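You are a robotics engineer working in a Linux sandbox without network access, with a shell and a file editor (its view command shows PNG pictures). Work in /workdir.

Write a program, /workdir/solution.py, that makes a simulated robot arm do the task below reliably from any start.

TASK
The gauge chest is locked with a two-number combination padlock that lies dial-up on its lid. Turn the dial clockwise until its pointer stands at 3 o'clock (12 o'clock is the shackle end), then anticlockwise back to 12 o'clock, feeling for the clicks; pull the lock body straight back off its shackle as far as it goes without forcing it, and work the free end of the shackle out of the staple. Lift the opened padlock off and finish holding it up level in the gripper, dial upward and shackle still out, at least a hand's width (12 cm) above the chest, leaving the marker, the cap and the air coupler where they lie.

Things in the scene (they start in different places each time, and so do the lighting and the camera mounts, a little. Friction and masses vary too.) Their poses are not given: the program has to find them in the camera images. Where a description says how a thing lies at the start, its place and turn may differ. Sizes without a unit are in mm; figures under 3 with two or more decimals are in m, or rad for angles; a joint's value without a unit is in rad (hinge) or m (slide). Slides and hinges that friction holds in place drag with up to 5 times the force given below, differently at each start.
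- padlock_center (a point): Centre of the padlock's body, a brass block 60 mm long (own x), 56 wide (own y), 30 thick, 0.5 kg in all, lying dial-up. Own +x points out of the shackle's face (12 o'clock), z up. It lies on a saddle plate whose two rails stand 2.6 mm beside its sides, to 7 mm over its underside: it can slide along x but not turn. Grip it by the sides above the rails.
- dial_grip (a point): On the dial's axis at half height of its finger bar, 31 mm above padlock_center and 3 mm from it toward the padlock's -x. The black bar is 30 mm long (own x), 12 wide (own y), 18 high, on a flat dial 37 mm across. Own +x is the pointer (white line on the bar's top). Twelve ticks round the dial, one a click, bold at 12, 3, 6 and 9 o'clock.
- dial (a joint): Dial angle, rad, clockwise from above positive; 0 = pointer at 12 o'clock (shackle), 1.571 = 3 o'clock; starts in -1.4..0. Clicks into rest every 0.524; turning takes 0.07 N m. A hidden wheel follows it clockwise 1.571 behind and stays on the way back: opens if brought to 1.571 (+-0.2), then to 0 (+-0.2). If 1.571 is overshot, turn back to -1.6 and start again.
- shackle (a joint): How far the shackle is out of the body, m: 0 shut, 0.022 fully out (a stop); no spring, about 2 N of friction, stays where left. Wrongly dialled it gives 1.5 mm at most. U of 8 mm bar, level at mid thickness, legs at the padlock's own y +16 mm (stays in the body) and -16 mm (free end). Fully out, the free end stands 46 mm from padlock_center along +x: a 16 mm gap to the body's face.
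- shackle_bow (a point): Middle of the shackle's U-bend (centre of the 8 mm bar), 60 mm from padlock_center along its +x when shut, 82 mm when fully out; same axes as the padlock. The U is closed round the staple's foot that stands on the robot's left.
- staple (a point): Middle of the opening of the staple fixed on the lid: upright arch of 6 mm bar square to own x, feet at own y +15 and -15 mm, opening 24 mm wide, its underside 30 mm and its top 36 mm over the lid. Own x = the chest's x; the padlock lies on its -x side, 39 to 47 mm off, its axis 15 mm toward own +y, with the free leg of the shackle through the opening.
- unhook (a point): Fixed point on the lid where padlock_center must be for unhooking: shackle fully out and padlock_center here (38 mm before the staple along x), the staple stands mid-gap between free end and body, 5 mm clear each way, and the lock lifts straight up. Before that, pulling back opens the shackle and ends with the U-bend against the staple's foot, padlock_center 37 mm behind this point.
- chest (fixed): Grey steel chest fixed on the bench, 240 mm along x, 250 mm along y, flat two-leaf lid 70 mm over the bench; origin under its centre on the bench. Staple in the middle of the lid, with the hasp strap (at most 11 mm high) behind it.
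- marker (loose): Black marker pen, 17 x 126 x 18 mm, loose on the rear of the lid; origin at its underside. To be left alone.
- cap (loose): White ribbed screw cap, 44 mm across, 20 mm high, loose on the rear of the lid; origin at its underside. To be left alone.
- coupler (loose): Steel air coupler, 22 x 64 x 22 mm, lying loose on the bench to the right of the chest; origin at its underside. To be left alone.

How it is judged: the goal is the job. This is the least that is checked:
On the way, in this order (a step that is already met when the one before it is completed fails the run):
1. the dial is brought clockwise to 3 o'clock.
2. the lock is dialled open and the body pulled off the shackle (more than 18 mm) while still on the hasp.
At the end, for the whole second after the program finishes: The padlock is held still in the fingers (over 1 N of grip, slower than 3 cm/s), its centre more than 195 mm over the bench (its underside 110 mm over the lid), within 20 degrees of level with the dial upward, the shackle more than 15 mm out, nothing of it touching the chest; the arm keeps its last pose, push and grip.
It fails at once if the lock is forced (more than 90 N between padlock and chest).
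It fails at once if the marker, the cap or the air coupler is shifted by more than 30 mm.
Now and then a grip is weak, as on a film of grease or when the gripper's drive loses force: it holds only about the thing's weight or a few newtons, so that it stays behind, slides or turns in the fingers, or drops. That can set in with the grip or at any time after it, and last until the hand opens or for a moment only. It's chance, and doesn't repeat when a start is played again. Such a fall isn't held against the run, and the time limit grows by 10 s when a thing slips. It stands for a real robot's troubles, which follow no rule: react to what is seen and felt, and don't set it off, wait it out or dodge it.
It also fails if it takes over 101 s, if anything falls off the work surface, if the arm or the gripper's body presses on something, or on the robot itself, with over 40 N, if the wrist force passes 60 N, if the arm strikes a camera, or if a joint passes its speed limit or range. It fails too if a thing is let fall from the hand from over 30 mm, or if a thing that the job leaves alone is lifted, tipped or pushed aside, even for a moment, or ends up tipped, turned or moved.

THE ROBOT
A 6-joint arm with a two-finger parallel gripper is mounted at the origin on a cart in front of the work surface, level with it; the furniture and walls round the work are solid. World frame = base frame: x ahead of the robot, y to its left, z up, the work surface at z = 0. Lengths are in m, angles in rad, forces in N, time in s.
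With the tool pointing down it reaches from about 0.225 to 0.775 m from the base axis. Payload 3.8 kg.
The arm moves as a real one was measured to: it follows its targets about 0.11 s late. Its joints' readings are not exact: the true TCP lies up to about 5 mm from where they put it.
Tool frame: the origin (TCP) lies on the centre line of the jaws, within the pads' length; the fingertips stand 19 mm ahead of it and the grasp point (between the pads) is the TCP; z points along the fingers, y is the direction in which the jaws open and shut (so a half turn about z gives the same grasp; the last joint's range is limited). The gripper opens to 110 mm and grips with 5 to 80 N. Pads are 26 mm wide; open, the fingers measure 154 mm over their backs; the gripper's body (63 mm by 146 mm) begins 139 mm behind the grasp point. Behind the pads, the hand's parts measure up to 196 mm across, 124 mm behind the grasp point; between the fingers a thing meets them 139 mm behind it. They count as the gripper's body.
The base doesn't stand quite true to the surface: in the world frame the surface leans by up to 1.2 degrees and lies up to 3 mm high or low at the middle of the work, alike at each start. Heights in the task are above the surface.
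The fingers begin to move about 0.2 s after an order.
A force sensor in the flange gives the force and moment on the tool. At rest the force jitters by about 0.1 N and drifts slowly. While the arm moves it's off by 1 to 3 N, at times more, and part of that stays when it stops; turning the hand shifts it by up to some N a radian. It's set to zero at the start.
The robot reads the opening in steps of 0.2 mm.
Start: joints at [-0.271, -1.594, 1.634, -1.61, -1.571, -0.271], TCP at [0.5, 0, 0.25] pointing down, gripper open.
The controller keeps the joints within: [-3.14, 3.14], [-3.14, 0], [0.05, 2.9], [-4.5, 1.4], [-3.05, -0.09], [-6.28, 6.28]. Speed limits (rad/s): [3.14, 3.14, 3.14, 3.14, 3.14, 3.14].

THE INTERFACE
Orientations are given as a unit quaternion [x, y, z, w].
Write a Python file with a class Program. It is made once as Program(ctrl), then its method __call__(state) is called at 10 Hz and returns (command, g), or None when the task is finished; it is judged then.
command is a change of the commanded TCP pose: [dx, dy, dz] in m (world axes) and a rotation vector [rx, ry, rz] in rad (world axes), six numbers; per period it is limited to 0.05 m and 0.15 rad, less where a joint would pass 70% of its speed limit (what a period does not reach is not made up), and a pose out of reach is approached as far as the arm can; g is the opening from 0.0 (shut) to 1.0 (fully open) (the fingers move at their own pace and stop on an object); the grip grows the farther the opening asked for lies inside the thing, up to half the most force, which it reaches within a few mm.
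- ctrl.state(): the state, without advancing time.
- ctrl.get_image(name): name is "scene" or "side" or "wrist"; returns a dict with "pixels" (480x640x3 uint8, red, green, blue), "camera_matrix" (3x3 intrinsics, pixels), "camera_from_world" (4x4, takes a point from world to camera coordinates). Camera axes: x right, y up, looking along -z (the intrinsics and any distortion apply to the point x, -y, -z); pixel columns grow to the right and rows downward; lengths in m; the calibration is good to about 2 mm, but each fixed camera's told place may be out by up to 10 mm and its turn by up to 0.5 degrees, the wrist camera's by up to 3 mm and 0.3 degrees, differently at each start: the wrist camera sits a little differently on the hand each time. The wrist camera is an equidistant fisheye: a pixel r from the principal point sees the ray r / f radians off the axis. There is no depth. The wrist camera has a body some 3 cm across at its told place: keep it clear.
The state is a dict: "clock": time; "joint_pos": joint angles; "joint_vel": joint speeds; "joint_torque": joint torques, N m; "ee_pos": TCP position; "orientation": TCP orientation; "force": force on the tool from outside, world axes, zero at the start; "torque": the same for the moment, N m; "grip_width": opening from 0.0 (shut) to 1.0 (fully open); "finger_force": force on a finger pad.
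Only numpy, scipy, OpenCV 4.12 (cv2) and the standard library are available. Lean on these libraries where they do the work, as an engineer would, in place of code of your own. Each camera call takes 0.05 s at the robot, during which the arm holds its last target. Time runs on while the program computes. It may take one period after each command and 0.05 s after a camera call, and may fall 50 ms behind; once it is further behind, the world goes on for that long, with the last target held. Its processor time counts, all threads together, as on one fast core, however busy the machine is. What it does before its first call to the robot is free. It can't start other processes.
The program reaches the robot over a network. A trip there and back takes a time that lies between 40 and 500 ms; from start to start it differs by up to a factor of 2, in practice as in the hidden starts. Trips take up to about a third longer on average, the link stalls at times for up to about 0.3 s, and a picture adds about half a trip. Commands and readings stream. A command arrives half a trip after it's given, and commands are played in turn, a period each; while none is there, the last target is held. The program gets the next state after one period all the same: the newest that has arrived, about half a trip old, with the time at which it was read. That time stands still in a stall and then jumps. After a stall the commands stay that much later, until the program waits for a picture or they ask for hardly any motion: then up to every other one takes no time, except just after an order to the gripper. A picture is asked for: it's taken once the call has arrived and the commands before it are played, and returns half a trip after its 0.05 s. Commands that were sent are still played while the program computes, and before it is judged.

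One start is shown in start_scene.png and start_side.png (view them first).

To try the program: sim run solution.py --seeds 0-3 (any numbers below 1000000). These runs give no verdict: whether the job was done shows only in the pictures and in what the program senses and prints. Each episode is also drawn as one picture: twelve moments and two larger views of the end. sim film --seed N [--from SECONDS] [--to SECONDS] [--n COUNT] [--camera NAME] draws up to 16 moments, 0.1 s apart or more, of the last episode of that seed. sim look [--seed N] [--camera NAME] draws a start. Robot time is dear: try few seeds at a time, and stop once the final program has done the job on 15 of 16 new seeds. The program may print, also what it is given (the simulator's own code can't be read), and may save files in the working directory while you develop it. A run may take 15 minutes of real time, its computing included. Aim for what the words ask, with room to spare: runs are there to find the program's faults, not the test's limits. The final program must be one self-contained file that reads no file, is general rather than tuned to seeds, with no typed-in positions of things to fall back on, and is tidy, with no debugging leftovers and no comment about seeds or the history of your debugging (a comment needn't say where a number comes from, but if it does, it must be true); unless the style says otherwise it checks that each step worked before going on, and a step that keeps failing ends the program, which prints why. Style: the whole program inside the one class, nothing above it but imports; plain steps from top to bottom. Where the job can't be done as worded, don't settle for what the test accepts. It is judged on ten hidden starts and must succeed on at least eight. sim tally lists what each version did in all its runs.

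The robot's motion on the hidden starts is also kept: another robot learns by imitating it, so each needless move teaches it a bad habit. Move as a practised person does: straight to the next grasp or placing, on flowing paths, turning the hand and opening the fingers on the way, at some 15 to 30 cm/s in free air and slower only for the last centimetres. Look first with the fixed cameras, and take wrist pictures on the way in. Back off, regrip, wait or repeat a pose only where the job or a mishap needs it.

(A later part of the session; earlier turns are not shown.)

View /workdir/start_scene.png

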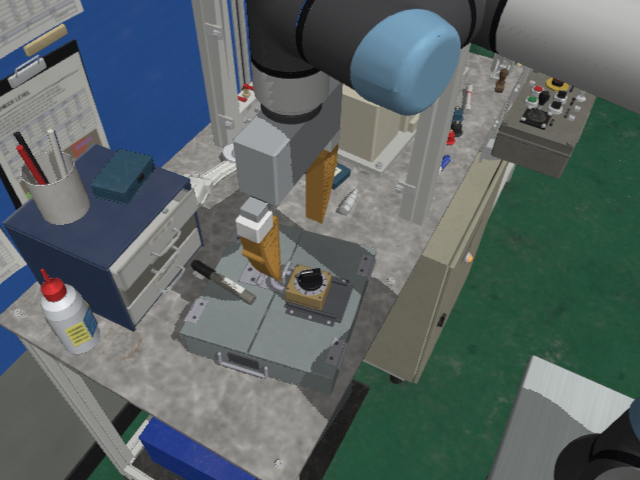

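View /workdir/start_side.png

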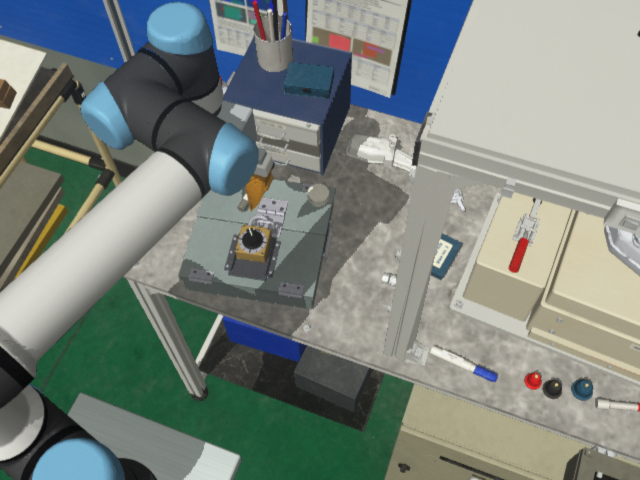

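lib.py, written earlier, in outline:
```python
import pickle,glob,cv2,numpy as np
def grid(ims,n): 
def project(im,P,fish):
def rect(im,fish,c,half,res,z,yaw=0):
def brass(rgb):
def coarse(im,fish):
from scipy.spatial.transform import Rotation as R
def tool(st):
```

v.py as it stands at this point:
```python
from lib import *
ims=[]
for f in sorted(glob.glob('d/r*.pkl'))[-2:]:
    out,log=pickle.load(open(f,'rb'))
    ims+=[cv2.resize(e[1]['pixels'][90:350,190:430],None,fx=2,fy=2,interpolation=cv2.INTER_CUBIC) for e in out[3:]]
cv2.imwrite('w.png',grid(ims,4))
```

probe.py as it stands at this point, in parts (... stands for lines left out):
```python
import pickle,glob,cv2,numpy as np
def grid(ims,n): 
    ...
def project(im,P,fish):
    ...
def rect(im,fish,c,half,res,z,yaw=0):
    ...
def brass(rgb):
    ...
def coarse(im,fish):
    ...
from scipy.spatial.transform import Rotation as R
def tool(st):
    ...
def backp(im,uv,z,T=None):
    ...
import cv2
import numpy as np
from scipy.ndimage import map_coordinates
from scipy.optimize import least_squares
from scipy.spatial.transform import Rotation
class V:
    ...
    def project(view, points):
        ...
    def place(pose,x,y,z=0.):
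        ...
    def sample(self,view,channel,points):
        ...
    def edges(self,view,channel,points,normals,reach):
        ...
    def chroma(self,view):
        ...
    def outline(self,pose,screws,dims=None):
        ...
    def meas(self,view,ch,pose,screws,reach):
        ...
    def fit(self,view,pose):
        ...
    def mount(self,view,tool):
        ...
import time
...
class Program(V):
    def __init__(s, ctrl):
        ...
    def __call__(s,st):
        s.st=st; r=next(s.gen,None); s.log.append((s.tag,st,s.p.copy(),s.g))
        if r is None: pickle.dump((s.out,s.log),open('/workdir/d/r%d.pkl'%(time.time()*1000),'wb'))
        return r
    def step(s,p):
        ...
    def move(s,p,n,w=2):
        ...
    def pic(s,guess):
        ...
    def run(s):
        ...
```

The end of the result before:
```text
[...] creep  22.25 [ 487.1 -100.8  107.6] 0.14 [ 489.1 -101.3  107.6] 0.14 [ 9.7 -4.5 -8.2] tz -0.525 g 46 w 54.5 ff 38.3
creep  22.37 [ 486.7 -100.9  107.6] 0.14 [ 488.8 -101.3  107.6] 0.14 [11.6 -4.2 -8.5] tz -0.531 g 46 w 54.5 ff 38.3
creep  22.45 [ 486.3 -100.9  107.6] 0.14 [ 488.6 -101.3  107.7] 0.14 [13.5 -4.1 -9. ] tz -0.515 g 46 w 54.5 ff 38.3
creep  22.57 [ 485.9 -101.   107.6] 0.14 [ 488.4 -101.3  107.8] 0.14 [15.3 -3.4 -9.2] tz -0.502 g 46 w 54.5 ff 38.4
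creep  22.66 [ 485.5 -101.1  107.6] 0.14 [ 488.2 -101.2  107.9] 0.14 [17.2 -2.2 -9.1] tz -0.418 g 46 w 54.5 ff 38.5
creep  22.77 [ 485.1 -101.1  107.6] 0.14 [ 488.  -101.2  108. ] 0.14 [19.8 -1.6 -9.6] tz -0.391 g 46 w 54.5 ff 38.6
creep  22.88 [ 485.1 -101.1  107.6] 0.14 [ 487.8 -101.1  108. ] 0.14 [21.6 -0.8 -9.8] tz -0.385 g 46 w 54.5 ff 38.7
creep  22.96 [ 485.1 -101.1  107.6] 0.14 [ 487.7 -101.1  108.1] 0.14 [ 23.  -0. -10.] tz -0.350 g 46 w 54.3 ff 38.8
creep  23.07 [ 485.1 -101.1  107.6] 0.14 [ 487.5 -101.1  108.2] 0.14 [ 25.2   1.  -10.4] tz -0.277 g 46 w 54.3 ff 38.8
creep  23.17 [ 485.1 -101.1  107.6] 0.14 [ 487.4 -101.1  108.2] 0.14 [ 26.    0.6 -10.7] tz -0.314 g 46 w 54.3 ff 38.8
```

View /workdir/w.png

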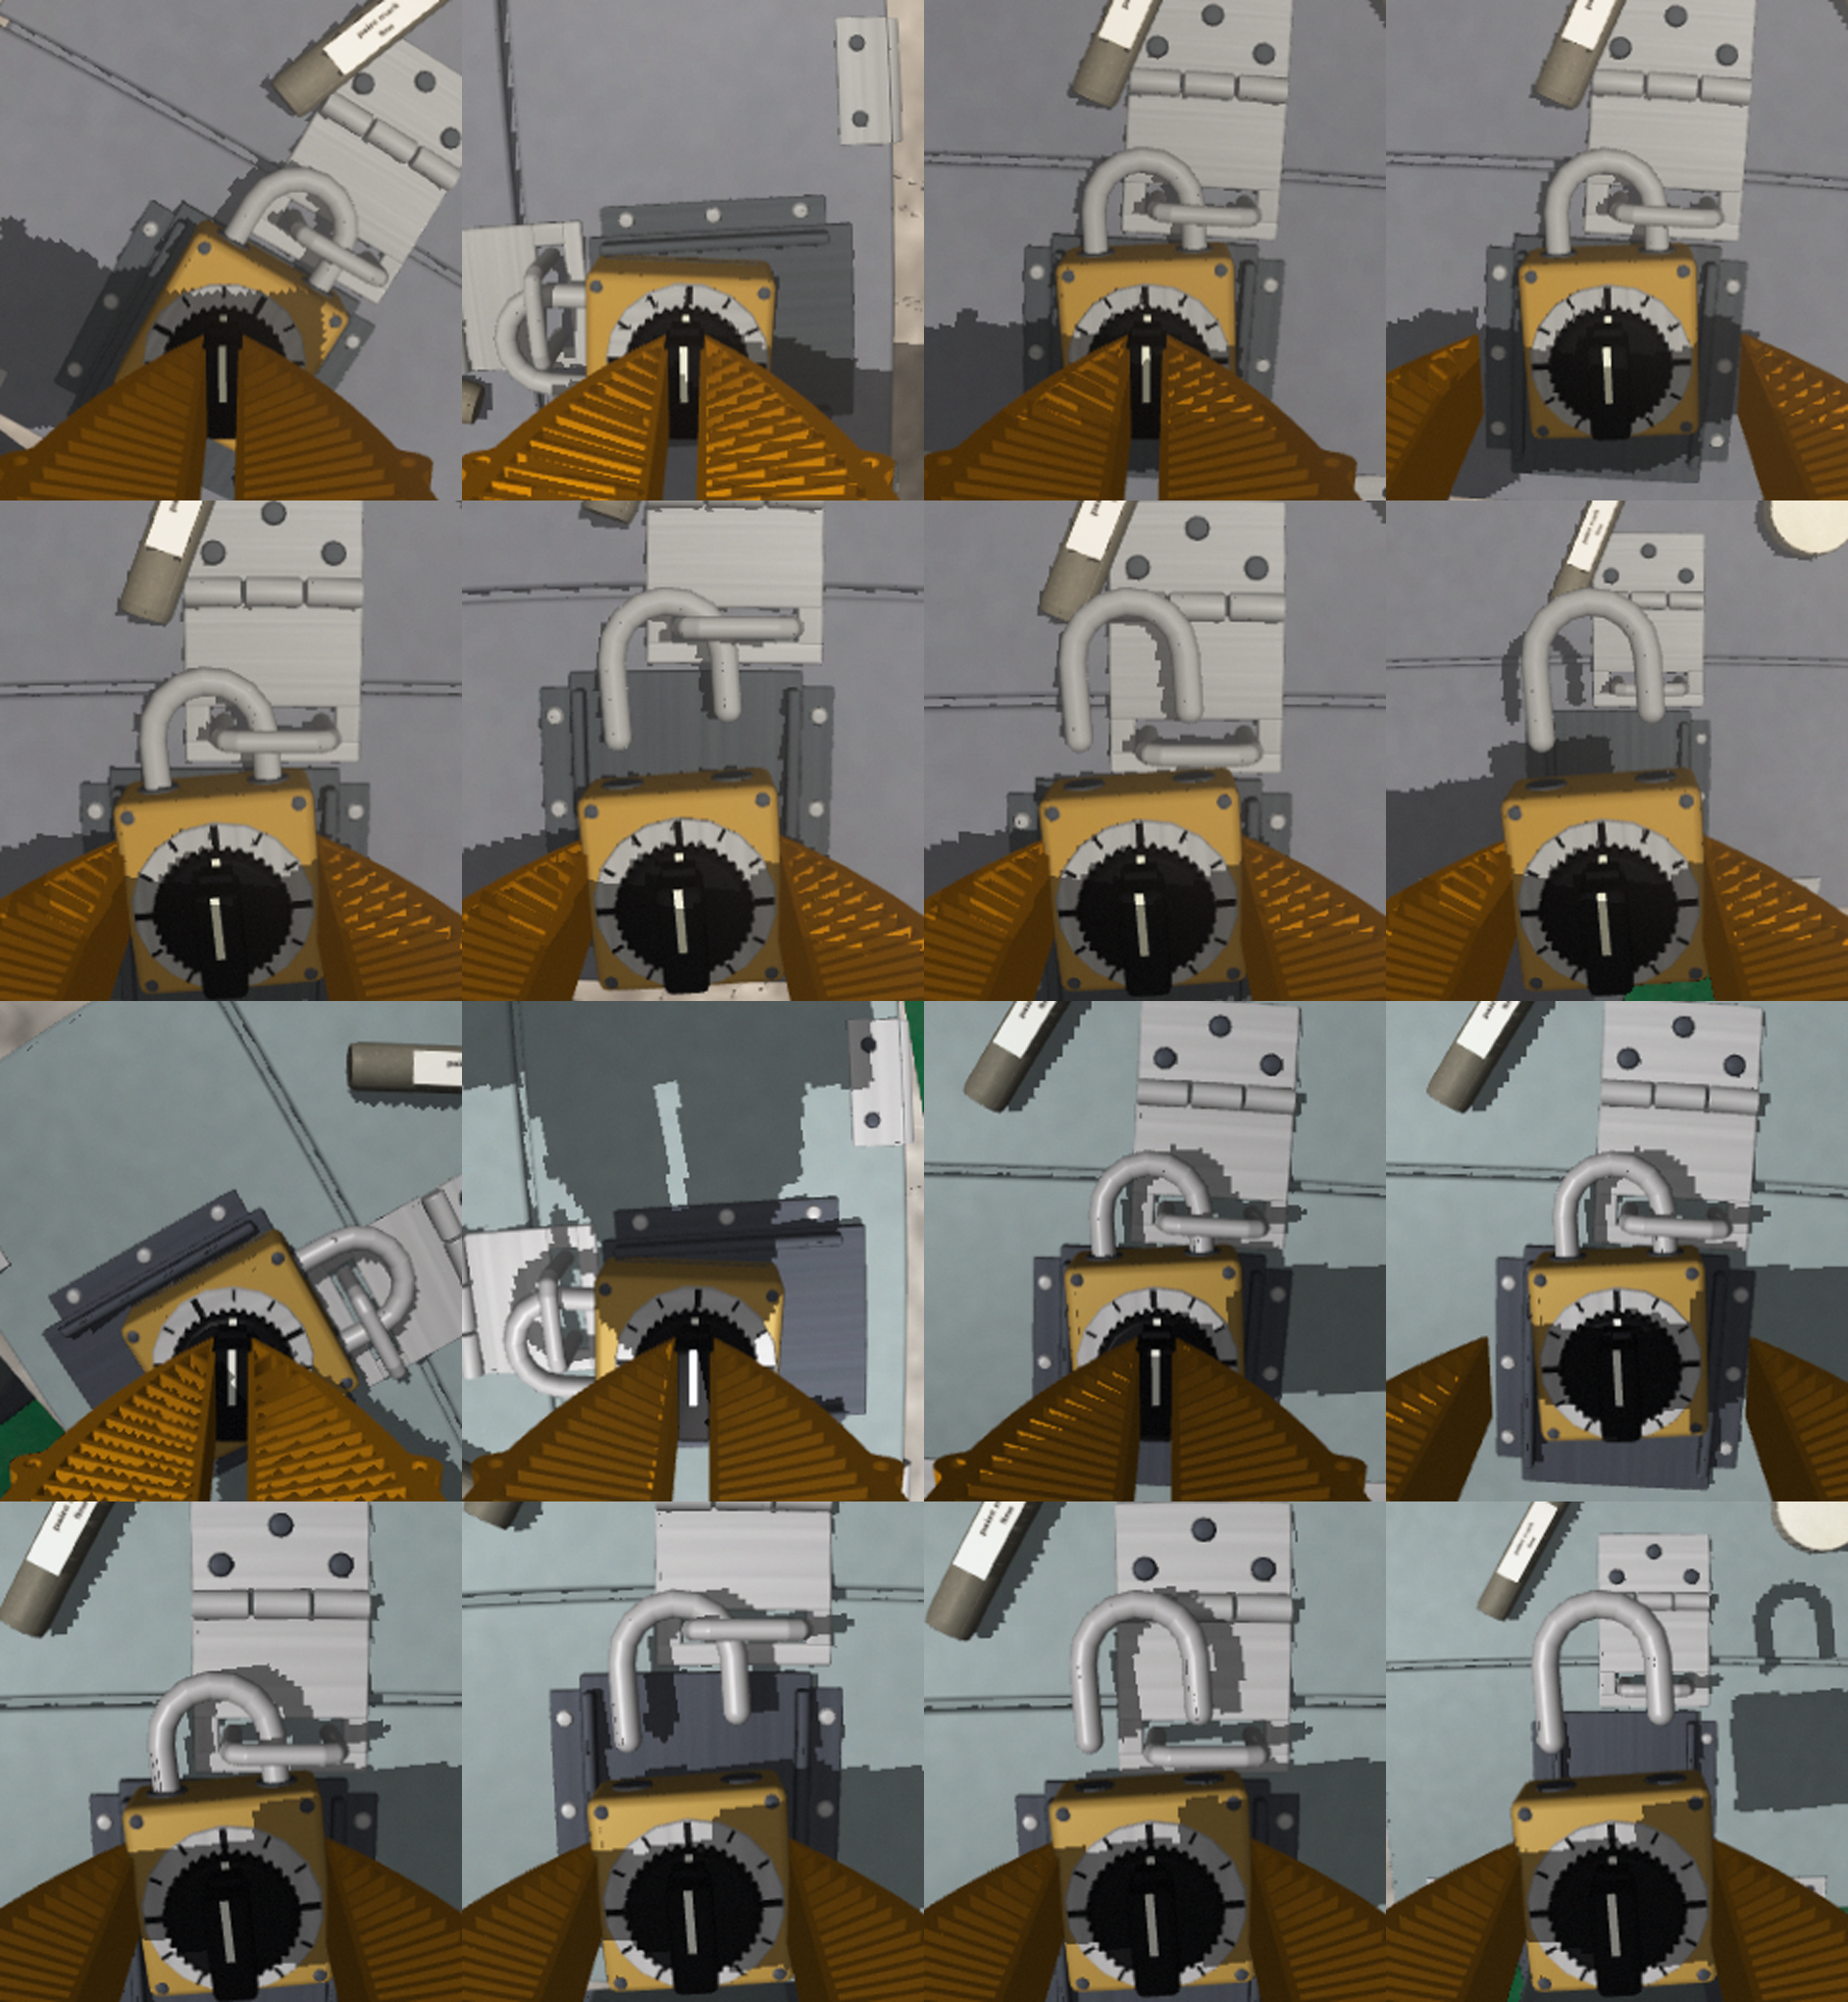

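```bash
cd /workdir; cat > solution.py <<'E'
import cv2
import numpy as np
from scipy.ndimage import map_coordinates
from scipy.optimize import least_squares
from scipy.signal import find_peaks
from scipy.spatial.transform import Rotation


class Program:
    """Dial the padlock open, pull it off its shackle, unhook it and hold it up.

    A pose is [x, y, z, yaw, pitch, roll] in the world. The padlock's pose is that of the
    point where the dial's axis meets the top face, with x toward the shackle. The hand's
    pose is that of the TCP, with all angles zero when it points down, camera toward +x.
    """

    PERIOD = 0.1
    TRIES = 4
    FULL_OPENING = 0.110

    # The padlock.
    TOP_OVER_BENCH = 0.104
    CENTRE_AHEAD = 0.003            # body's centre ahead of the dial's axis
    BAR_WIDTH, BAR_TOP = 0.012, 0.025
    BODY_WIDTH = 0.056
    CLICK = np.pi / 6
    SWIVEL = 0.09                   # the body turns this far with the dial before the rails stop it
    STOP_RANGE = (0.028, 0.036)     # how far an opened padlock can be pulled back from its start
    STOP_TO_UNHOOK = 0.037

    # Heights of the TCP over the padlock's top face.
    HOVER, DIAL_GRIP, BODY_GRIP = 0.062, 0.030, 0.0

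    # Heights of the carried padlock over its seat. On the way forward the shackle passes
    # over the marker's tip and still fits through the staple.
    PULL_HEIGHT, UNHOOK_HEIGHT, FINAL_HEIGHT = 0.002, 0.0045, 0.145

    STOP_FORCE = 17.0
    BUMP_FORCE = 10.0

    def __init__(self, ctrl):
        self.ctrl = ctrl
        self.state = ctrl.state()
        self.target = self.hand_pose()
        self.opening = self.FULL_OPENING
        self.held_width = None      # width of what the fingers were last shut on
        self.steps = self.job()

    def __call__(self, state):
        self.state = state
        try:
            return next(self.steps, None)
        except RuntimeError as reason:
            print(f"Giving up: {reason}")
            return None

    # ------------------------------------------------------------------ the job

    def job(self):
        self.find_padlock()
        yield from self.hover_over_dial()
        self.seat = self.lock.copy()    # it starts centred between the rails and square to them
        yield from self.dial_combination()
        yield from self.pull_open()
        yield from self.take_off()
        print("The padlock is open, off the hasp and held up level.")

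    def find_padlock(self):
        """Spot it with the fixed cameras, then read its pose and dial with the wrist camera."""
        reach_centre = [0.5, 0.0, self.TOP_OVER_BENCH]
        spots = [self.search(self.picture(name), reach_centre, 0.28) for name in ("scene", "side")]
        score, self.lock = max(spots, key=lambda spot: spot[0])
        self.dial = -0.7            # the middle of its range, until it has been read
        view = self.picture("wrist")
        self.calibrate_wrist_camera(view)
        if not self.read_padlock(view) and score < 0.3:
            raise RuntimeError("no camera shows the padlock")

    def hover_over_dial(self):
        """Bring the fingers astride the line of the dial's bar, just above it, and look again."""
        self.opening = 0.044
        for attempt in range(self.TRIES):
            yield from self.move(self.over_dial(self.HOVER + 0.015 * attempt))
            if self.look():
                return
            self.opening = 0.080
        raise RuntimeError("the wrist camera cannot make out the padlock")

    def dial_combination(self, start_over=False):
        """Clockwise to 3 o'clock, back to 12, and let go."""
        for _ in range(self.TRIES):
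            if start_over:
                yield from self.turn_dial(-1.6)
            yield from self.turn_dial(np.pi / 2)
            start_over = self.dial > np.pi / 2 + 0.17
            if not start_over:
                break
        else:
            raise RuntimeError("the dial keeps overshooting 3 o'clock")

        for _ in range(self.TRIES):
            yield from self.turn_dial(0.0)
            yield from self.release(0.078)
            if abs(self.dial) < 0.15:
                return
        raise RuntimeError("the dial does not stay at 12 o'clock")

    def turn_dial(self, goal):
        """Turn the dial to goal, counting its clicks; look at it if they don't add up."""
        for _ in range(self.TRIES):
            if self.held_width is None:
                yield from self.grip(lambda: self.over_dial(self.DIAL_GRIP), self.BAR_WIDTH, 0.044)
            way = np.sign(goal - self.dial)
            due = round(abs(goal - self.dial) / self.CLICK)
            end = self.target.copy()
            end[3] = self.seat[3] - goal - way * self.SWIVEL
            torques = []

            def feel():
                torques.append(way * self.state["torque"][2])
                return not self.grip_is_firm()

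            slipped = yield from self.move(end, turn_rate=0.9, until=feel)
            yield self.command(self.target)
            clicks, _ = find_peaks(torques, prominence=0.05, distance=4)
            if not slipped and len(clicks) == due > 0:
                self.dial = goal
                return
            if not slipped and self.look() and way * (self.dial - goal) > -0.12:
                return
            print("The dial did not follow the fingers: gripping it again.")
            yield from self.release(0.044)
        raise RuntimeError("the dial cannot be turned")

    def pull_open(self):
        """Draw the body straight back until the shackle is felt to reach its stop."""
        nearest, farthest = self.STOP_RANGE

        def halted():
            return self.resistance() > self.STOP_FORCE or not self.grip_is_firm()

        for _ in range(self.TRIES):
            yield from self.grip_body()
            almost = max(nearest, -self.offset(self.lock, self.seat)[0])
            for back, speed, ramp in ((almost, 0.02, 3), (farthest + 0.007, 0.007, 1)):
                end = self.hand_for(self.shifted(self.seat, -back, self.PULL_HEIGHT))
                if (yield from self.move(end, speed, ramp=ramp, until=halted)):
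                    break
            at_stop = self.resistance() > self.STOP_FORCE
            if not self.look():
                at_stop = False
            travel = -self.offset(self.lock, self.seat)[0]
            if at_stop and travel > nearest - 0.003:
                self.unhook = self.shifted(self.seat, self.STOP_TO_UNHOOK - travel, self.UNHOOK_HEIGHT)
                return
            yield from self.move(self.hand_pose())
            yield from self.release(0.078)
            if at_stop and travel < 0.018:
                print("The padlock is still locked: dialling again.")
                yield from self.move(self.shifted(self.target, 0.0, self.DIAL_GRIP))
                yield from self.dial_combination(start_over=True)
            else:
                print("The padlock slipped during the pull: gripping it again.")
        raise RuntimeError("the padlock cannot be pulled open")

    def take_off(self):
        """Slide the staple into the shackle's gap, lift the padlock and check how it hangs."""
        for _ in range(self.TRIES + 1):
            if self.held_width is None:
                yield from self.grip_body()
            if not self.is_in_saddle() or (yield from self.free_shackle()):
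                if (yield from self.lift()):
                    return
                yield from self.put_down()
            print("The padlock slipped: gripping it again.")
            yield from self.release(0.078)
        raise RuntimeError("the padlock cannot be lifted off")

    def free_shackle(self):
        """Move the padlock to the unhooking place; true if it is seen there."""
        for _ in range(2):
            yield from self.move(self.hand_for(self.unhook), speed=0.07, until=lambda: not self.grip_is_firm())
            if not (self.look() and self.grip_is_firm() and self.sits_well()):
                return False
            if np.abs(self.offset(self.lock, self.unhook)[:2]).max() < 0.002:
                return True
        return False

    def lift(self):
        """Lift straight up, levelling on the way; true if it hangs well at the top."""
        top = np.r_[self.lock[:2], self.seat[2] + self.FINAL_HEIGHT, self.lock[3], 0.0, 0.0]

        def trouble():
            return self.force()[2] < -self.STOP_FORCE or not self.grip_is_firm()

        if (yield from self.move(self.hand_for(top), speed=0.2, ramp=5, until=trouble)):
            return False
        yield self.command(self.target)
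        if not (self.look() and self.grip_is_firm() and self.sits_well()):
            return False
        if self.shackle_travel() < 0.016:
            raise RuntimeError("the padlock is off, but its shackle looks pushed in")
        return True

    def put_down(self):
        """If the padlock still hangs in the fingers, lower it back on to the saddle."""
        if not (self.look() and self.grip_width() > self.BODY_WIDTH - 0.005):
            return
        rest = self.shifted(self.unhook, 0.0, -self.UNHOOK_HEIGHT)

        def landed_or_lost():
            return self.force()[2] > 4.0 or self.grip_width() < self.BODY_WIDTH - 0.005

        for height, speed in ((0.030, 0.2), (0.0, 0.025)):
            if self.lock[2] > rest[2] + height:
                end = self.hand_for(self.shifted(rest, 0.0, height))
                if (yield from self.move(end, speed, until=landed_or_lost)):
                    return

    # ------------------------------------------------------------------ gripping

    def grip_body(self):
        yield from self.grip(lambda: self.shifted(self.lock, self.CENTRE_AHEAD, self.BODY_GRIP),
                             self.BODY_WIDTH, 0.078)

    def grip(self, grasp_pose, width, opening):
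        """Go to grasp_pose() and shut the fingers on something of the given width."""
        for _ in range(self.TRIES):
            grasp = grasp_pose()
            self.opening = opening
            above = self.shifted(grasp, 0.0, 0.035)
            if self.target[2] > above[2] + 0.015:
                yield from self.move(above)
                self.look()
                grasp = grasp_pose()
            self.tare = self.state["force"].copy()
            blocked = yield from self.move(grasp, speed=0.12, until=lambda: self.force()[2] > self.BUMP_FORCE)
            if blocked:
                yield from self.move(above)
            else:
                self.opening, self.held_width = width - 0.008, width
                if (yield from self.wait(self.grip_is_firm, 1.4)):
                    self.hand_at_look = self.target.copy()
                    return
            print("The grip is not firm: trying again.")
            yield from self.release(opening)
        raise RuntimeError("the fingers get no firm grip")

    def release(self, opening):
        """Open the fingers and see how the padlock lies."""
        self.opening, self.held_width = opening, None
        yield self.command(self.target)
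        yield from self.wait(lambda: self.grip_width() > 0.6 * opening and self.state["finger_force"] < 1, 1.5)
        for _ in range(self.TRIES):
            if self.look():
                return
            self.opening = self.FULL_OPENING
            yield from self.move(self.shifted(self.target, 0.0, 0.04))
        raise RuntimeError("the padlock is lost from view")

    def grip_width(self):
        return self.state["grip_width"] * self.FULL_OPENING

    def grip_is_firm(self):
        return self.state["finger_force"] > 20 and -0.005 < self.grip_width() - self.held_width < 0.002

    def sits_well(self):
        """The padlock, as last seen, is level and well inside the fingers."""
        along, _, up = self.offset(self.lock, self.hand_at_look)
        return (abs(along + self.CENTRE_AHEAD) < 0.012 and abs(up + self.BODY_GRIP) < 0.006
                and np.hypot(*self.lock[4:]) < 0.2)

    def is_in_saddle(self):
        _, aside, up = self.offset(self.lock, self.seat)
        return abs(aside) < 0.006 and up < 0.008 and np.hypot(*self.lock[4:]) < 0.2

    def force(self):
        return self.state["force"] - self.tare

    def resistance(self):
        """Force on the hand along the rails, toward the staple."""
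        return self.force() @ self.matrix(self.seat)[:3, 0]

    # ------------------------------------------------------------------ moving

    def command(self, pose):
        turn = Rotation.from_euler("ZYX", pose[3:]) * Rotation.from_euler("ZYX", self.target[3:]).inv()
        change = np.r_[pose[:3] - self.target[:3], turn.as_rotvec()]
        self.target = pose.copy()
        return change, self.opening / self.FULL_OPENING

    def move(self, end, speed=0.22, turn_rate=1.3, ramp=3, until=lambda: False):
        """Straight move, easing in and out over ramp periods; true if until() cut it short."""
        start = self.target.copy()
        way = end - start
        duration = max(np.linalg.norm(way[:3]) / speed, np.linalg.norm(way[3:]) / turn_rate)
        pace = np.convolve(np.ones(int(duration / self.PERIOD) + 1), np.ones(ramp))
        for share in np.cumsum(pace) / pace.sum():
            if until():
                return True
            yield self.command(start + share * way)
        return until()

    def wait(self, until, timeout):
        for _ in range(round(timeout / self.PERIOD)):
            if until():
                return True
            yield self.command(self.target)
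        return False

    # ------------------------------------------------------------------ poses

    @staticmethod
    def matrix(pose):
        T = np.eye(4)
        T[:3, :3], T[:3, 3] = Rotation.from_euler("ZYX", pose[3:]).as_matrix(), pose[:3]
        return T

    @staticmethod
    def pose_of(T):
        return np.r_[T[:3, 3], Rotation.from_matrix(T[:3, :3]).as_euler("ZYX")]

    def place(self, pose, x, y, z=0.0):
        """World points from coordinates in the frame of pose."""
        T = self.matrix(pose)
        return np.stack(np.broadcast_arrays(x, y, z), axis=-1) @ T[:3, :3].T + T[:3, 3]

    def offset(self, pose, frame):
        """Position of pose in the given frame."""
        return (pose[:3] - frame[:3]) @ self.matrix(frame)[:3, :3]

    def shifted(self, pose, ahead, up):
        return np.r_[self.place(pose, ahead, 0.0, up), pose[3:]]

    def hand_pose(self):
        upright = Rotation.from_quat(self.state["orientation"]) * Rotation.from_rotvec([0, np.pi, 0])
        return np.r_[self.state["ee_pos"], upright.as_euler("ZYX")]

    def over_dial(self, height):
        return np.r_[self.lock[:2], self.lock[2] + height, self.lock[3] - self.dial, 0.0, 0.0]

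    def hand_for(self, lock_goal):
        """The hand pose that puts the held padlock at lock_goal."""
        hand_on_lock = np.linalg.inv(self.matrix(self.lock)) @ self.matrix(self.hand_at_look)
        return self.pose_of(self.matrix(lock_goal) @ hand_on_lock)

    # ------------------------------------------------------------------ seeing

    def picture(self, name):
        """A picture with log colour ratios, which shadows hardly change."""
        view = dict(self.ctrl.get_image(name), fisheye=name == "wrist")
        red, green, blue = cv2.split(cv2.log(view["pixels"].astype(np.float32) + 4))
        view.update(light=green, warm=red - blue, red=red - green)
        self.state = self.ctrl.state()
        return view

    def look(self):
        return self.read_padlock(self.picture("wrist"))

    def read_padlock(self, view):
        """Update the padlock's pose and dial angle from a wrist picture; false if not made out."""
        hand = np.linalg.inv(view["camera_from_world"]) @ self.camera_from_hand
        view["camera_from_world"] = self.true_camera_from_hand @ np.linalg.inv(hand)
        lock = None
        if self.held_width == self.BODY_WIDTH:
            carried = hand @ np.linalg.inv(self.matrix(self.hand_at_look)) @ self.matrix(self.lock)
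            lock = self.fit_padlock(view, self.pose_of(carried))
            if lock is None:
                lock = self.fit_padlock(view, self.search(view, carried[:3, 3], 0.08)[1])
        else:
            lock = self.fit_padlock(view, self.lock)
        if lock is None:
            lying = [*self.lock[:2], self.TOP_OVER_BENCH]
            lock = self.fit_padlock(view, self.search(view, lying, 0.12)[1])
        dial = None if lock is None else self.read_pointer(view, lock)
        if dial is None:
            return False
        self.view, self.lock, self.dial, self.hand_at_look = view, lock, dial, self.pose_of(hand)
        return True

    @staticmethod
    def project(view, points):
        T, K = view["camera_from_world"], view["camera_matrix"]
        ray = (points @ T[:3, :3].T + T[:3, 3]) * [1, -1, -1]
        off_axis = np.maximum(np.hypot(ray[..., 0], ray[..., 1]), 1e-9)
        scale = np.arctan2(off_axis, ray[..., 2]) / off_axis if view["fisheye"] else 1 / ray[..., 2]
        return ray[..., :2] * scale[..., None] * K[0, 0] + K[:2, 2]

    def sample(self, view, channel, points):
        pixels = self.project(view, points)
        return map_coordinates(view[channel], [pixels[..., 1], pixels[..., 0]], order=1, mode="nearest")

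    def find_edges(self, view, channel, points, normals, reach):
        """Find where channel rises along each normal.

        Returns the size of each rise, and a function giving the distances in pixels
        between a set of model points and those edges.
        """
        span = np.linspace(-reach, reach, 21)
        rises = np.diff(self.sample(view, channel, points[:, None] + normals[:, None] * span[:, None]))
        weights = np.maximum(rises - 0.4 * rises.max(axis=1, keepdims=True), 0) + 1e-9
        shifts = weights @ (span[1:] + span[:-1]) / 2 / weights.sum(axis=1)
        edges = self.project(view, points + normals * shifts[:, None])
        across = self.project(view, points + normals * 0.001) - self.project(view, points)
        across /= np.linalg.norm(across, axis=1, keepdims=True)
        return rises.sum(axis=1), lambda model: ((self.project(view, model) - edges) * across).sum(axis=1)

    def calibrate_wrist_camera(self, view):
        """Correct the camera's place on the hand by the outlines of the wide-open fingertips."""
        self.camera_from_hand = view["camera_from_world"] @ self.matrix(self.hand_pose())
        view = dict(view, camera_from_world=self.camera_from_hand, red=view["red"].clip(0.1, 0.4),
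                    orange=view["pixels"].astype(np.float32) @ np.float32([1, -1.3, -0.3]))
        along, out = np.linspace(-0.010, 0.010, 15), np.linspace(0.002, 0.014, 15)
        tip_y, tip_z = np.full(15, 0.0555), np.full(15, -0.019)
        points, inward = [], []
        for side in (1, -1):    # the tip's edge, and the finger's back as projected to the tip's level
            points += [np.c_[along, side * tip_y, tip_z], np.c_[0.0134 - 0.39 * out, side * (tip_y + out), tip_z]]
            inward += [[0, side, 0]] * 15 + [[-0.93, -0.37 * side, 0]] * 15
        points, inward = np.vstack(points), np.array(inward)

        grid = np.arange(-0.006, 0.0061, 0.0005)
        shifts = np.stack(np.meshgrid(grid, grid, [0.0]), axis=-1).reshape(-1, 1, 3)
        contrast = (self.sample(view, "red", points + shifts + 0.001 * inward)
                    - self.sample(view, "red", points + shifts - 0.001 * inward))
        shift = shifts[contrast.sum(axis=1).argmax(), 0]
        for reach in (0.0015, 0.0012):
            _, misses = self.find_edges(view, "orange", points + shift, inward, reach)
            shift = least_squares(lambda s: misses(points + s), shift, loss="cauchy", f_scale=0.3, x_scale=0.001).x
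        self.true_camera_from_hand = self.camera_from_hand @ self.matrix(np.r_[shift, 0, 0, 0])

    def search(self, view, centre, half_size):
        """Match the brass top face in the level plane through centre; returns score and pose."""
        cell, margin = 0.002, 20
        axis = np.arange(-half_size, half_size, cell)
        plane = self.place(np.r_[centre, 0, 0, 0], axis[:, None], axis[None])
        red = self.sample(view, "red", plane)
        brass = np.float32((self.sample(view, "warm", plane) > 0.45) & (red > 0.05) & (red < 0.34))
        x, y = np.mgrid[-margin:margin + 1, -margin:margin + 1] * cell
        matches = []
        for yaw in np.arange(-0.7, 0.71, 0.1):
            along, aside = x * np.cos(yaw) + y * np.sin(yaw), y * np.cos(yaw) - x * np.sin(yaw)
            face = (abs(along - self.CENTRE_AHEAD) < 0.030) & (abs(aside) < 0.028) & (np.hypot(x, y) > 0.026)
            _, score, _, (col, row) = cv2.minMaxLoc(cv2.matchTemplate(brass, np.float32(face), cv2.TM_CCOEFF_NORMED))
            matches.append((score, np.r_[plane[row + margin, col + margin], yaw, 0, 0]))
        return max(matches, key=lambda match: match[0])

    def fit_padlock(self, view, pose):
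        """Fit the outlines of the tick ring and the four corner screws; None if they don't fit."""
        circles = [(0.0, 0.0, 0.026, 60)]
        circles += [(self.CENTRE_AHEAD + x, y, 0.0018, 10) for x in (-0.0263, 0.0263) for y in (-0.0237, 0.0237)]
        x, y, radius, angle = np.array([(x, y, radius, 2 * np.pi * (i + 0.5) / count)
                                        for x, y, radius, count in circles for i in range(count)]).T
        on_ring = radius > 0.01

        def outline(pose, grown=0.0):
            return self.place(pose, x + (radius + grown) * np.cos(angle), y + (radius + grown) * np.sin(angle))

        def refine(pose, chosen, reach, free):
            points, outside = outline(pose), outline(pose, reach)
            rise, misses = self.find_edges(view, "warm", points, (outside - points) / reach, reach)
            seen = chosen & (rise > 0.25) & (self.sample(view, "red", outside) < 0.32)
            basis = np.diag([0.001, 0.001, 0.003, 0.03, 0.03, 0.03])[:, :free]
            step = least_squares(lambda s: np.r_[misses(outline(pose + basis @ s))[seen], 0.15 * s],
                                 np.zeros(free), loss="soft_l1", f_scale=0.3, ftol=1e-3).x
            pose = pose + basis @ step
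            return pose, seen & (abs(misses(outline(pose))) < 0.6)

        def screw_contrast(pose):
            return np.sum((self.sample(view, "warm", outline(pose, 0.0008))
                           - self.sample(view, "warm", outline(pose, -0.001)))[~on_ring])

        for reach in (0.006, 0.003):
            pose, _ = refine(pose, on_ring, reach, free=3)
        pose, _ = refine(pose, on_ring, 0.002, free=5 + 1)
        pose = max((pose + [0, 0, 0, turn, 0, 0] for turn in np.arange(-0.3, 0.3, 0.015)), key=screw_contrast)
        for reach in (0.002, 0.0012):
            pose, good = refine(pose, True, reach, free=6)
        if np.hypot(*pose[4:]) < 0.08:
            pose, good = refine(pose * [1, 1, 1, 1, 0, 0], True, 0.0012, free=4)
        return pose if good[on_ring].sum() >= 22 and good[~on_ring].sum() >= 13 else None

    def read_pointer(self, view, lock):
        """Dial angle from the white line on the bar; None if there is no such line."""
        along, across = np.linspace(-0.002, 0.012, 10)[:, None], np.linspace(-0.0025, 0.0025, 21)

        def strip(angle, across):
            c, s = np.cos(angle), np.sin(angle)
            return self.sample(view, "light", self.place(lock, along * c + across * s, across * c - along * s,
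                                                         self.BAR_TOP))

        angles = np.arange(-np.pi, np.pi, 0.05)
        strips = strip(angles[:, None, None], across[::2])
        contrast = (strips[..., 3:8].max(axis=-1) - strips[..., [0, -1]].max(axis=-1)).clip(0, 1).mean(axis=-1)
        if contrast.max() < 0.5:
            return None
        angle = angles[np.argmax(contrast + 0.2 * strips[..., 5].mean(axis=-1))]
        for _ in range(2):
            light = np.exp(strip(angle, across))
            weights = np.maximum(light - 0.5 * light.max(axis=1, keepdims=True), 0)
            angle -= np.polyfit(along[:, 0], weights @ across / weights.sum(axis=1), 1)[0]
        return angle

    def shackle_travel(self):
        """How far the shackle is out, by the edges of its bow in the last picture."""
        travels = np.arange(0.0, 0.0231, 0.001)[:, None]
        arc = np.linspace(-1.2, 1.2, 25)

        def light(radius):
            x = self.CENTRE_AHEAD + 0.044 + travels + radius * np.cos(arc)
            return self.sample(self.view, "light", self.place(self.lock, x, radius * np.sin(arc), -0.015))

        edges = sum(abs(light(rim + 0.0007) - light(rim - 0.0007)).clip(0, 0.2) for rim in (0.012, 0.020))
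        return travels[edges.sum(axis=1).argmax(), 0]
E
cat > dbg.txt <<'E'

import pickle,time
np.set_printoptions(suppress=True,precision=1,linewidth=170)
_P=Program
class Program(_P):
    def __init__(s,c):
        s.out=[];s.log=[];super().__init__(c)
    def tag(s):
        g=s.steps;n=[]
        while g is not None and hasattr(g,'gi_code'): n.append(g.gi_code.co_name); g=g.gi_yieldfrom
        return [x for x in n if x not in('move','wait')][-1]
    def __call__(s,st):
        r=super().__call__(st); s.log.append((s.tag(),st,s.target[:4].copy(),s.opening/.11))
        if r is None:
            name='/workdir/d/r%d.pkl'%(time.time()*1000); print(name[11:],'shackle',s.shackle_travel(),'tcp z',round(st['ee_pos'][2],3),'ff',round(st['finger_force'])); pickle.dump((s.out,s.log),open(name,'wb'))
        return r
    def search(s,v,c,h):
        r=super().search(v,c,h)
        if VERB or len(s.out): print('  search',round(r[0],2),r[1][:4]*1e3)
        return r
    def read_padlock(s,v):
        raw={k:v[k] for k in('pixels','camera_matrix','camera_from_world','fisheye')}; pre={k:getattr(s,k,None) for k in('lock','dial','hand_at_look','held_width','camera_from_hand','true_camera_from_hand','seat','unhook')}
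        ok=super().read_padlock(v); s.out.append((pre,raw,ok,s.lock,s.dial))
        ref=getattr(s,'seat',None)
        if VERB or not ok: print('  t %.1f'%s.state['clock'],ok,(s.lock if ref is None else np.r_[s.offset(s.lock,ref),s.lock[3:]-ref[3:]])*1e3,'dial %.3f'%s.dial,'inhand',s.offset(s.lock,s.hand_at_look)*1e3)
        return ok
_fp=find_peaks
def find_peaks(t,**k):
    r=_fp(t,**k)
    if VERB: print('  clicks',len(r[0]),r[0],len(t),(r[1]['prominences']*100).astype(int))
    return r
E
cat > mk.sh <<'E'
(cat solution.py; echo "VERB=${1:-1}"; cat dbg.txt; [ -n "$2" ] && cat $2) > dev.py
E
cat > v.py <<'E'
from lib import *
import time
from solution import Program
np.set_printoptions(suppress=True,precision=1,linewidth=170)
class C:
    def state(s): return s.st
    def get_image(s,n): return s.im
c=C()
for f in sorted(glob.glob('d/r*.pkl'))[:2]:
    out,log=pickle.load(open(f,'rb')); c.st=out[0][2]; P=Program(c)
    for tag,im,st,p in out:
        c.im=im; v=P.picture('wrist'); t=time.process_time()
        l=P.fit_padlock(v,np.r_[p+[.003,-.002,.002,.1],0,0]); 
        if l is None: print(tag,None); continue
        P.view,P.lock=v,l
        print(tag,(l-np.r_[p,0,0])*1e3,P.read_pointer(v,l),P.shackle_travel(),round(time.process_time()-t,3))
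d=pickle.load(open(sorted(glob.glob('d/p*.pkl'))[0],'rb'))
for s in range(24):
    c.im=dict(d['wrist']); c.im['pixels']=cv2.imread(f'L/w{s}.png')[:,:,::-1].copy(); c.st=d['st']; P=Program(c)
    t=time.process_time();v=P.picture('wrist'); P.calibrate_wrist_camera(v); P.lock=np.array([.5,-.05,.104,0,0,0]); ok=P.read_padlock(v); print(s,ok,P.lock*1e3,round(P.dial,3),(np.linalg.inv(P.camera_from_hand)@P.true_camera_from_hand)[:3,3]*1e3,round(time.process_time()-t,3))
E
OMP_NUM_THREADS=1 python3 v.py
```

```text
start [-0.1 -0.1 -0.3  0.3  0.   0. ] -0.5139758971084868 0.0 0.101
hover [-0.1 -0.  -0.2 -1.   0.   0. ] -0.4997729586278858 0.0 0.104
hover2 [-0.1 -0.1 -0.3  0.4  0.   0. ] -0.518689622651292 0.0 0.103
cw [-0.  -0.  -0.  -0.1  0.   0. ] -0.5280310212773066 0.0 0.111
cw [ 0.   0.2 -0.6  0.   0.   0. ] 1.5319038456000857 0.001 0.111
ccw [-0.  -0.   0.  -0.1  0.   0. ] 0.031066224004319364 0.001 0.127
open [-0.1 -0.  -0.2 97.4  0.   0. ] 0.0029892085437813673 0.001 0.111
grip [-0.1 -0.  -0.2 -0.1  0.   0. ] 0.0032310186425362863 0.001 0.115
creep [-0.   0.  -0.1  0.2  0.   0. ] 0.006546216216539409 0.022 0.119
fwd [-0.1 -0.  -0.2 -0.1  0.   0. ] 0.002427614915064472 0.022 0.111
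lift [-0.1  0.  -0.2 -0.2  0.   0. ] 0.003276450840002822 0.021 0.113
start [-0.1 -0.1 -0.3 -0.2  0.   0. ] -1.0528220262370598 0.0 0.059
hover [-0.1 -0.1 -0.4 -0.7  0.   0. ] -1.0399016971749857 0.0 0.068
hover2 [-0.1 -0.1 -0.3 -0.3  0.   0. ] -1.0422509547634475 0.0 0.067
cw [-0.1 -0.1 -0.4 -0.9  0.   0. ] -1.0592192743905569 0.0 0.064
cw [-0.1 -0.1  1.5 17.  66.7 44.6] 1.5495563514945216 0.002 0.062
ccw [  0.   -0.    2.    4.4  78.4 -25.5] 0.048432553753044644 0.0 0.065
open [ -0.1   0.   -0.2 107.3   0.    0. ] 0.0006609592913220688 0.001 0.06
grip [-0.1  0.  -0.2  0.3  0.   0. ] 0.00033788284266451614 0.0 0.06
creep [-0.1  0.  -0.2 -0.5  0.   0. ] 0.004737916103136336 0.009000000000000001 0.054
fwd [-0.1  0.  -0.2 -0.2  0.   0. ] 0.0009383671585031735 0.02 0.053
lift [-0.1  0.  -0.2 -0.2  0.   0. ] 0.0017087183430759835 0.021 0.053
0 True [ 491.5 -119.2  105.4   10.3    0.     0. ] -1.046 [-2.7 -0.8  0.8] 0.102
1 True [513.4 -97.4 104.2 142.6   0.    0. ] -0.514 [-2.3  1.8  0.2] 0.27
2 True [ 495.5  -79.4  105.3 -149.     0.     0. ] -1.053 [-3.1 -0.8 -0.6] 0.356
3 True [ 503.5  -18.6  104.4 -238.3    0.     0. ] -1.276 [-0.9 -0.1  1.3] 0.244
4 True [ 532.5 -116.5  103.7 -181.8    0.     0. ] -0.527 [-0.3 -0.2 -2.3] 0.172
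5 True [ 485.   -87.3  105.1 -126.5    0.     0. ] -0.538 [ 1.4 -0.9 -1.4] 0.203
6 True [ 505.3 -118.   104.8  115.1    0.     0. ] -0.005 [-1.2 -1.   2.1] 0.18
7 True [516.9 -47.3 104.  -74.8   0.    0. ] -0.518 [-1.3  0.4  0.7] 0.31
8 True [ 513.   -57.2  105.2 -220.1    0.     0. ] -0.006 [-1.7  0.7  0.5] 0.22
9 True [532.4 -20.6 103.5  12.2   0.    0. ] -1.043 [-0.6 -1.5  0.6] 0.249
10 True [510.7 -77.4 104.3 147.1   0.    0. ] -1.042 [-2.7  1.8 -1.5] 0.231
11 True [ 532.1 -116.6  105.8 -112.     0.     0. ] -0.004 [-3.4 -1.4 -1.1] 0.167
Traceback (most recent call last):
  File "/workdir/v.py", line 20, in <module>
    t=time.process_time();v=P.picture('wrist'); P.calibrate_wrist_camera(v); P.lock=np.array([.5,-.05,.104,0,0,0]); ok=P.read_padlock(v); print(s,ok,P.lock*1e3,round(P.dial,3),(np.linalg.inv(P.camera_from_hand)@P.true_camera_from_hand)[:3,3]*1e3,round(time.process_time()-t,3))
                                                                                                                                                                      ^^^^^^
AttributeError: 'Program' object has no attribute 'dial'
```

```bash
cd /workdir; python3 - <<'E'
s=open('solution.py').read()
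s=s.replace("free=5 + 1","free=6")
s=s.replace("""        if np.hypot(*pose[4:]) < 0.08:
            pose, good = refine(pose * [1, 1, 1, 1, 0, 0], True, 0.0012, free=4)
""","""        level, good_if_level = refine(pose * [1, 1, 1, 1, 0, 0], True, 0.0012, free=4)
        if good_if_level.sum() >= 0.88 * good.sum():
            pose, good = level, good_if_level
""")
s=s.replace("self.hand_at_look","self.hand_by_lock")
open('solution.py','w').write(s)
E
sed -i 's/hand_at_look/hand_by_lock/g' dbg.txt; sh mk.sh 1; sim run dev.py --seeds 0,3,12,13 | cut -c1-200
```

```text
seed 0: ran (18.3 s, 0.12 s of it while the program computed)
  peaks (forces smoothed over 0.04 s; joint_speed as a share of its limit): {'wrist_N': 29.26, 'joint_speed': 0.45}
  printed:
      search 0.35 [ 566. -128.  104.  300.]
      search 0.55 [ 480. -120.  104.   -0.]
      t 0.6 True [ 491.5 -119.3  105.3   10.6    0.     0. ] dial -1.047 inhand [  -8.5 -119.3 -144.7]
      t 2.0 True [ 493.1 -119.5  105.6    9.9    0.     0. ] dial -1.050 inhand [ -4.5  -4.3 -65.7]
      clicks 5 [ 5 11 17 23 29] 34 [26 19 20 17 19]
      clicks 3 [ 4 12 18] 23 [ 5 24 23]
      t 9.4 True [-0.  -0.7  0.3 90.5  0.   0. ] dial 0.004 inhand [ -0.1  -0.7 -29.7]
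      t 13.9 True [-34.8   0.2   2.8   3.1   0.    0. ] dial -0.004 inhand [-2.4 -0.2  0.4]
      t 14.9 True [-1.2  0.1  3.9 -0.3  0.   0. ] dial -0.002 inhand [-2.4 -0.2  0.5]
      t 15.4 True [ 1.8  0.2  4.  -0.1  0.   0. ] dial -0.005 inhand [-2.4 -0.2  0.5]
      t 16.9 True [  1.7   0.2 143.4  -0.2   0.    0. ] dial -0.001 inhand [-2.4 -0.2  0.4]
    The padlock is open, off the hasp and held up level.
    r1799216874773.pkl shackle 0.022 tcp z 0.244 ff 40
seed 3: ran (17.01 s)
  peaks (forces smoothed over 0.04 s; joint_speed as a share of its limit): {'wrist_N': 27.97, 'joint_speed': 0.42}
  printed:
      search 0.45 [ 452.    6.  104. -300.]
      search 0.5 [ 506.  -28.  104. -200.]
      t 0.5 True [ 503.4  -18.6  104.4 -238.4    0.     0. ] dial -1.276 inhand [   3.4  -18.6 -145.7]
      t 1.6 True [ 503.9  -18.8  104.9 -237.9    0.     0. ] dial -1.275 inhand [ -0.6  -1.3 -66.1]
      clicks 5 [ 7 13 19 25 31] 36 [20 25 26 32 39]
      clicks 3 [ 6 12 18] 23 [37 36 34]
      t 9.2 True [-0.1 -0.1  0.2 94.7  0.   0. ] dial 0.003 inhand [ -0.1  -0.1 -29.8]
      t 12.7 True [-29.3   0.2   3.3   5.5   0.    0. ] dial 0.001 inhand [-2.3 -0.1  0.5]
      t 13.7 True [ 4.3 -0.1  3.9 -0.8  0.   0. ] dial 0.002 inhand [-2.4 -0.2  0.5]
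      t 14.2 True [ 7.3 -0.   4.1 -0.3  0.   0. ] dial 0.002 inhand [-2.4 -0.2  0.6]
      t 15.7 True [  7.2  -0.  143.6  -0.2   0.    0. ] dial -0.001 inhand [-2.4 -0.2  0.5]
    The padlock is open, off the hasp and held up level.
    r1799216872257.pkl shackle 0.021 tcp z 0.245 ff 40
seed 12: ran (17.01 s, 0.3 s of it while the program computed)
  peaks (forces smoothed over 0.04 s; joint_speed as a share of its limit): {'wrist_N': 27.5, 'joint_speed': 0.28}
  printed:
      search 0.53 [502.  56. 104.  -0.]
      search 0.47 [496.  58. 104.  -0.]
      t 0.6 True [504.6  57.2 104.4  -8.6   0.    0. ] dial -0.523 inhand [   4.5   57.2 -145.7]
      t 1.6 True [503.7  56.8 104.7  -4.5   0.    0. ] dial -0.515 inhand [  1.9   4.3 -69.1]
      clicks 4 [ 5 11 17 23] 28 [17 17 16 16]
      clicks 3 [ 6 12 18] 23 [15 18 15]
      t 8.5 True [-0.1 -0.3  0.1 78.6  0.   0. ] dial -0.003 inhand [ -0.2  -0.3 -29.9]
      t 12.6 True [-31.4   0.1   2.5  10.4   0.    0. ] dial 0.002 inhand [-0.3 -0.1 -0.2]
      t 13.6 True [ 1.6 -0.1  3.4 -2.1  0.   0. ] dial 0.003 inhand [-0.9 -0.1 -0.6]
      t 14.2 True [ 5.  -0.   3.9 -0.7  0.   0. ] dial 0.003 inhand [-0.8 -0.2 -0.4]
      t 15.7 True [  4.9   0.  143.6  -0.9   0.    0. ] dial 0.003 inhand [-0.8 -0.1 -0.3]
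    The padlock is open, off the hasp and held up level.
    r1799216880555.pkl shackle 0.021 tcp z 0.245 ff 40
seed 13: ran (16.99 s)
  peaks (forces smoothed over 0.04 s; joint_speed as a share of its limit): {'wrist_N': 30.68, 'joint_speed': 0.31}
  printed:
      search 0.36 [ 542. -148.  104.  200.]
      search 0.57 [ 540. -152.  104.  100.]
      t 0.6 True [ 547.6 -148.9  104.9  116.5    0.     0. ] dial -0.538 inhand [  47.6 -149.  -145.2]
      t 2.0 True [ 549.8 -147.2  105.   117.2    0.     0. ] dial -0.522 inhand [  0.5  -7.3 -66. ]
      clicks 4 [ 5 11 17 23] 28 [32 23 21 18]
      clicks 3 [ 6 12 19] 23 [37 31 27]
      t 8.8 True [-0.1 -0.1  0.7 64.3  0.   0. ] dial -0.003 inhand [ -0.1  -0.1 -29.3]
      t 12.4 True [-29.9   0.4   2.9   1.1   0.    0. ] dial 0.001 inhand [-2.5 -0.   0.5]
      t 13.5 True [3.9 0.2 3.9 0.2 0.  0. ] dial 0.003 inhand [-2.6 -0.1  0.5]
      t 14.1 True [6.7 0.2 3.9 0.2 0.  0. ] dial 0.002 inhand [-2.6 -0.   0.5]
      t 15.6 True [  6.7   0.3 143.6   0.4   0.    0. ] dial 0.002 inhand [-2.5 -0.1  0.5]
    The padlock is open, off the hasp and held up level.
    r1799216878841.pkl shackle 0.022 tcp z 0.243 ff 40
seed 0 drawn, picture: /workdir/pics/film_16_0.png
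seed 3 drawn, picture: /workdir/pics/film_16_3.png
seed 12 drawn, picture: /workdir/pics/film_16_12.png
seed 13 drawn, picture: /workdir/pics/film_16_13.png
4 run
```

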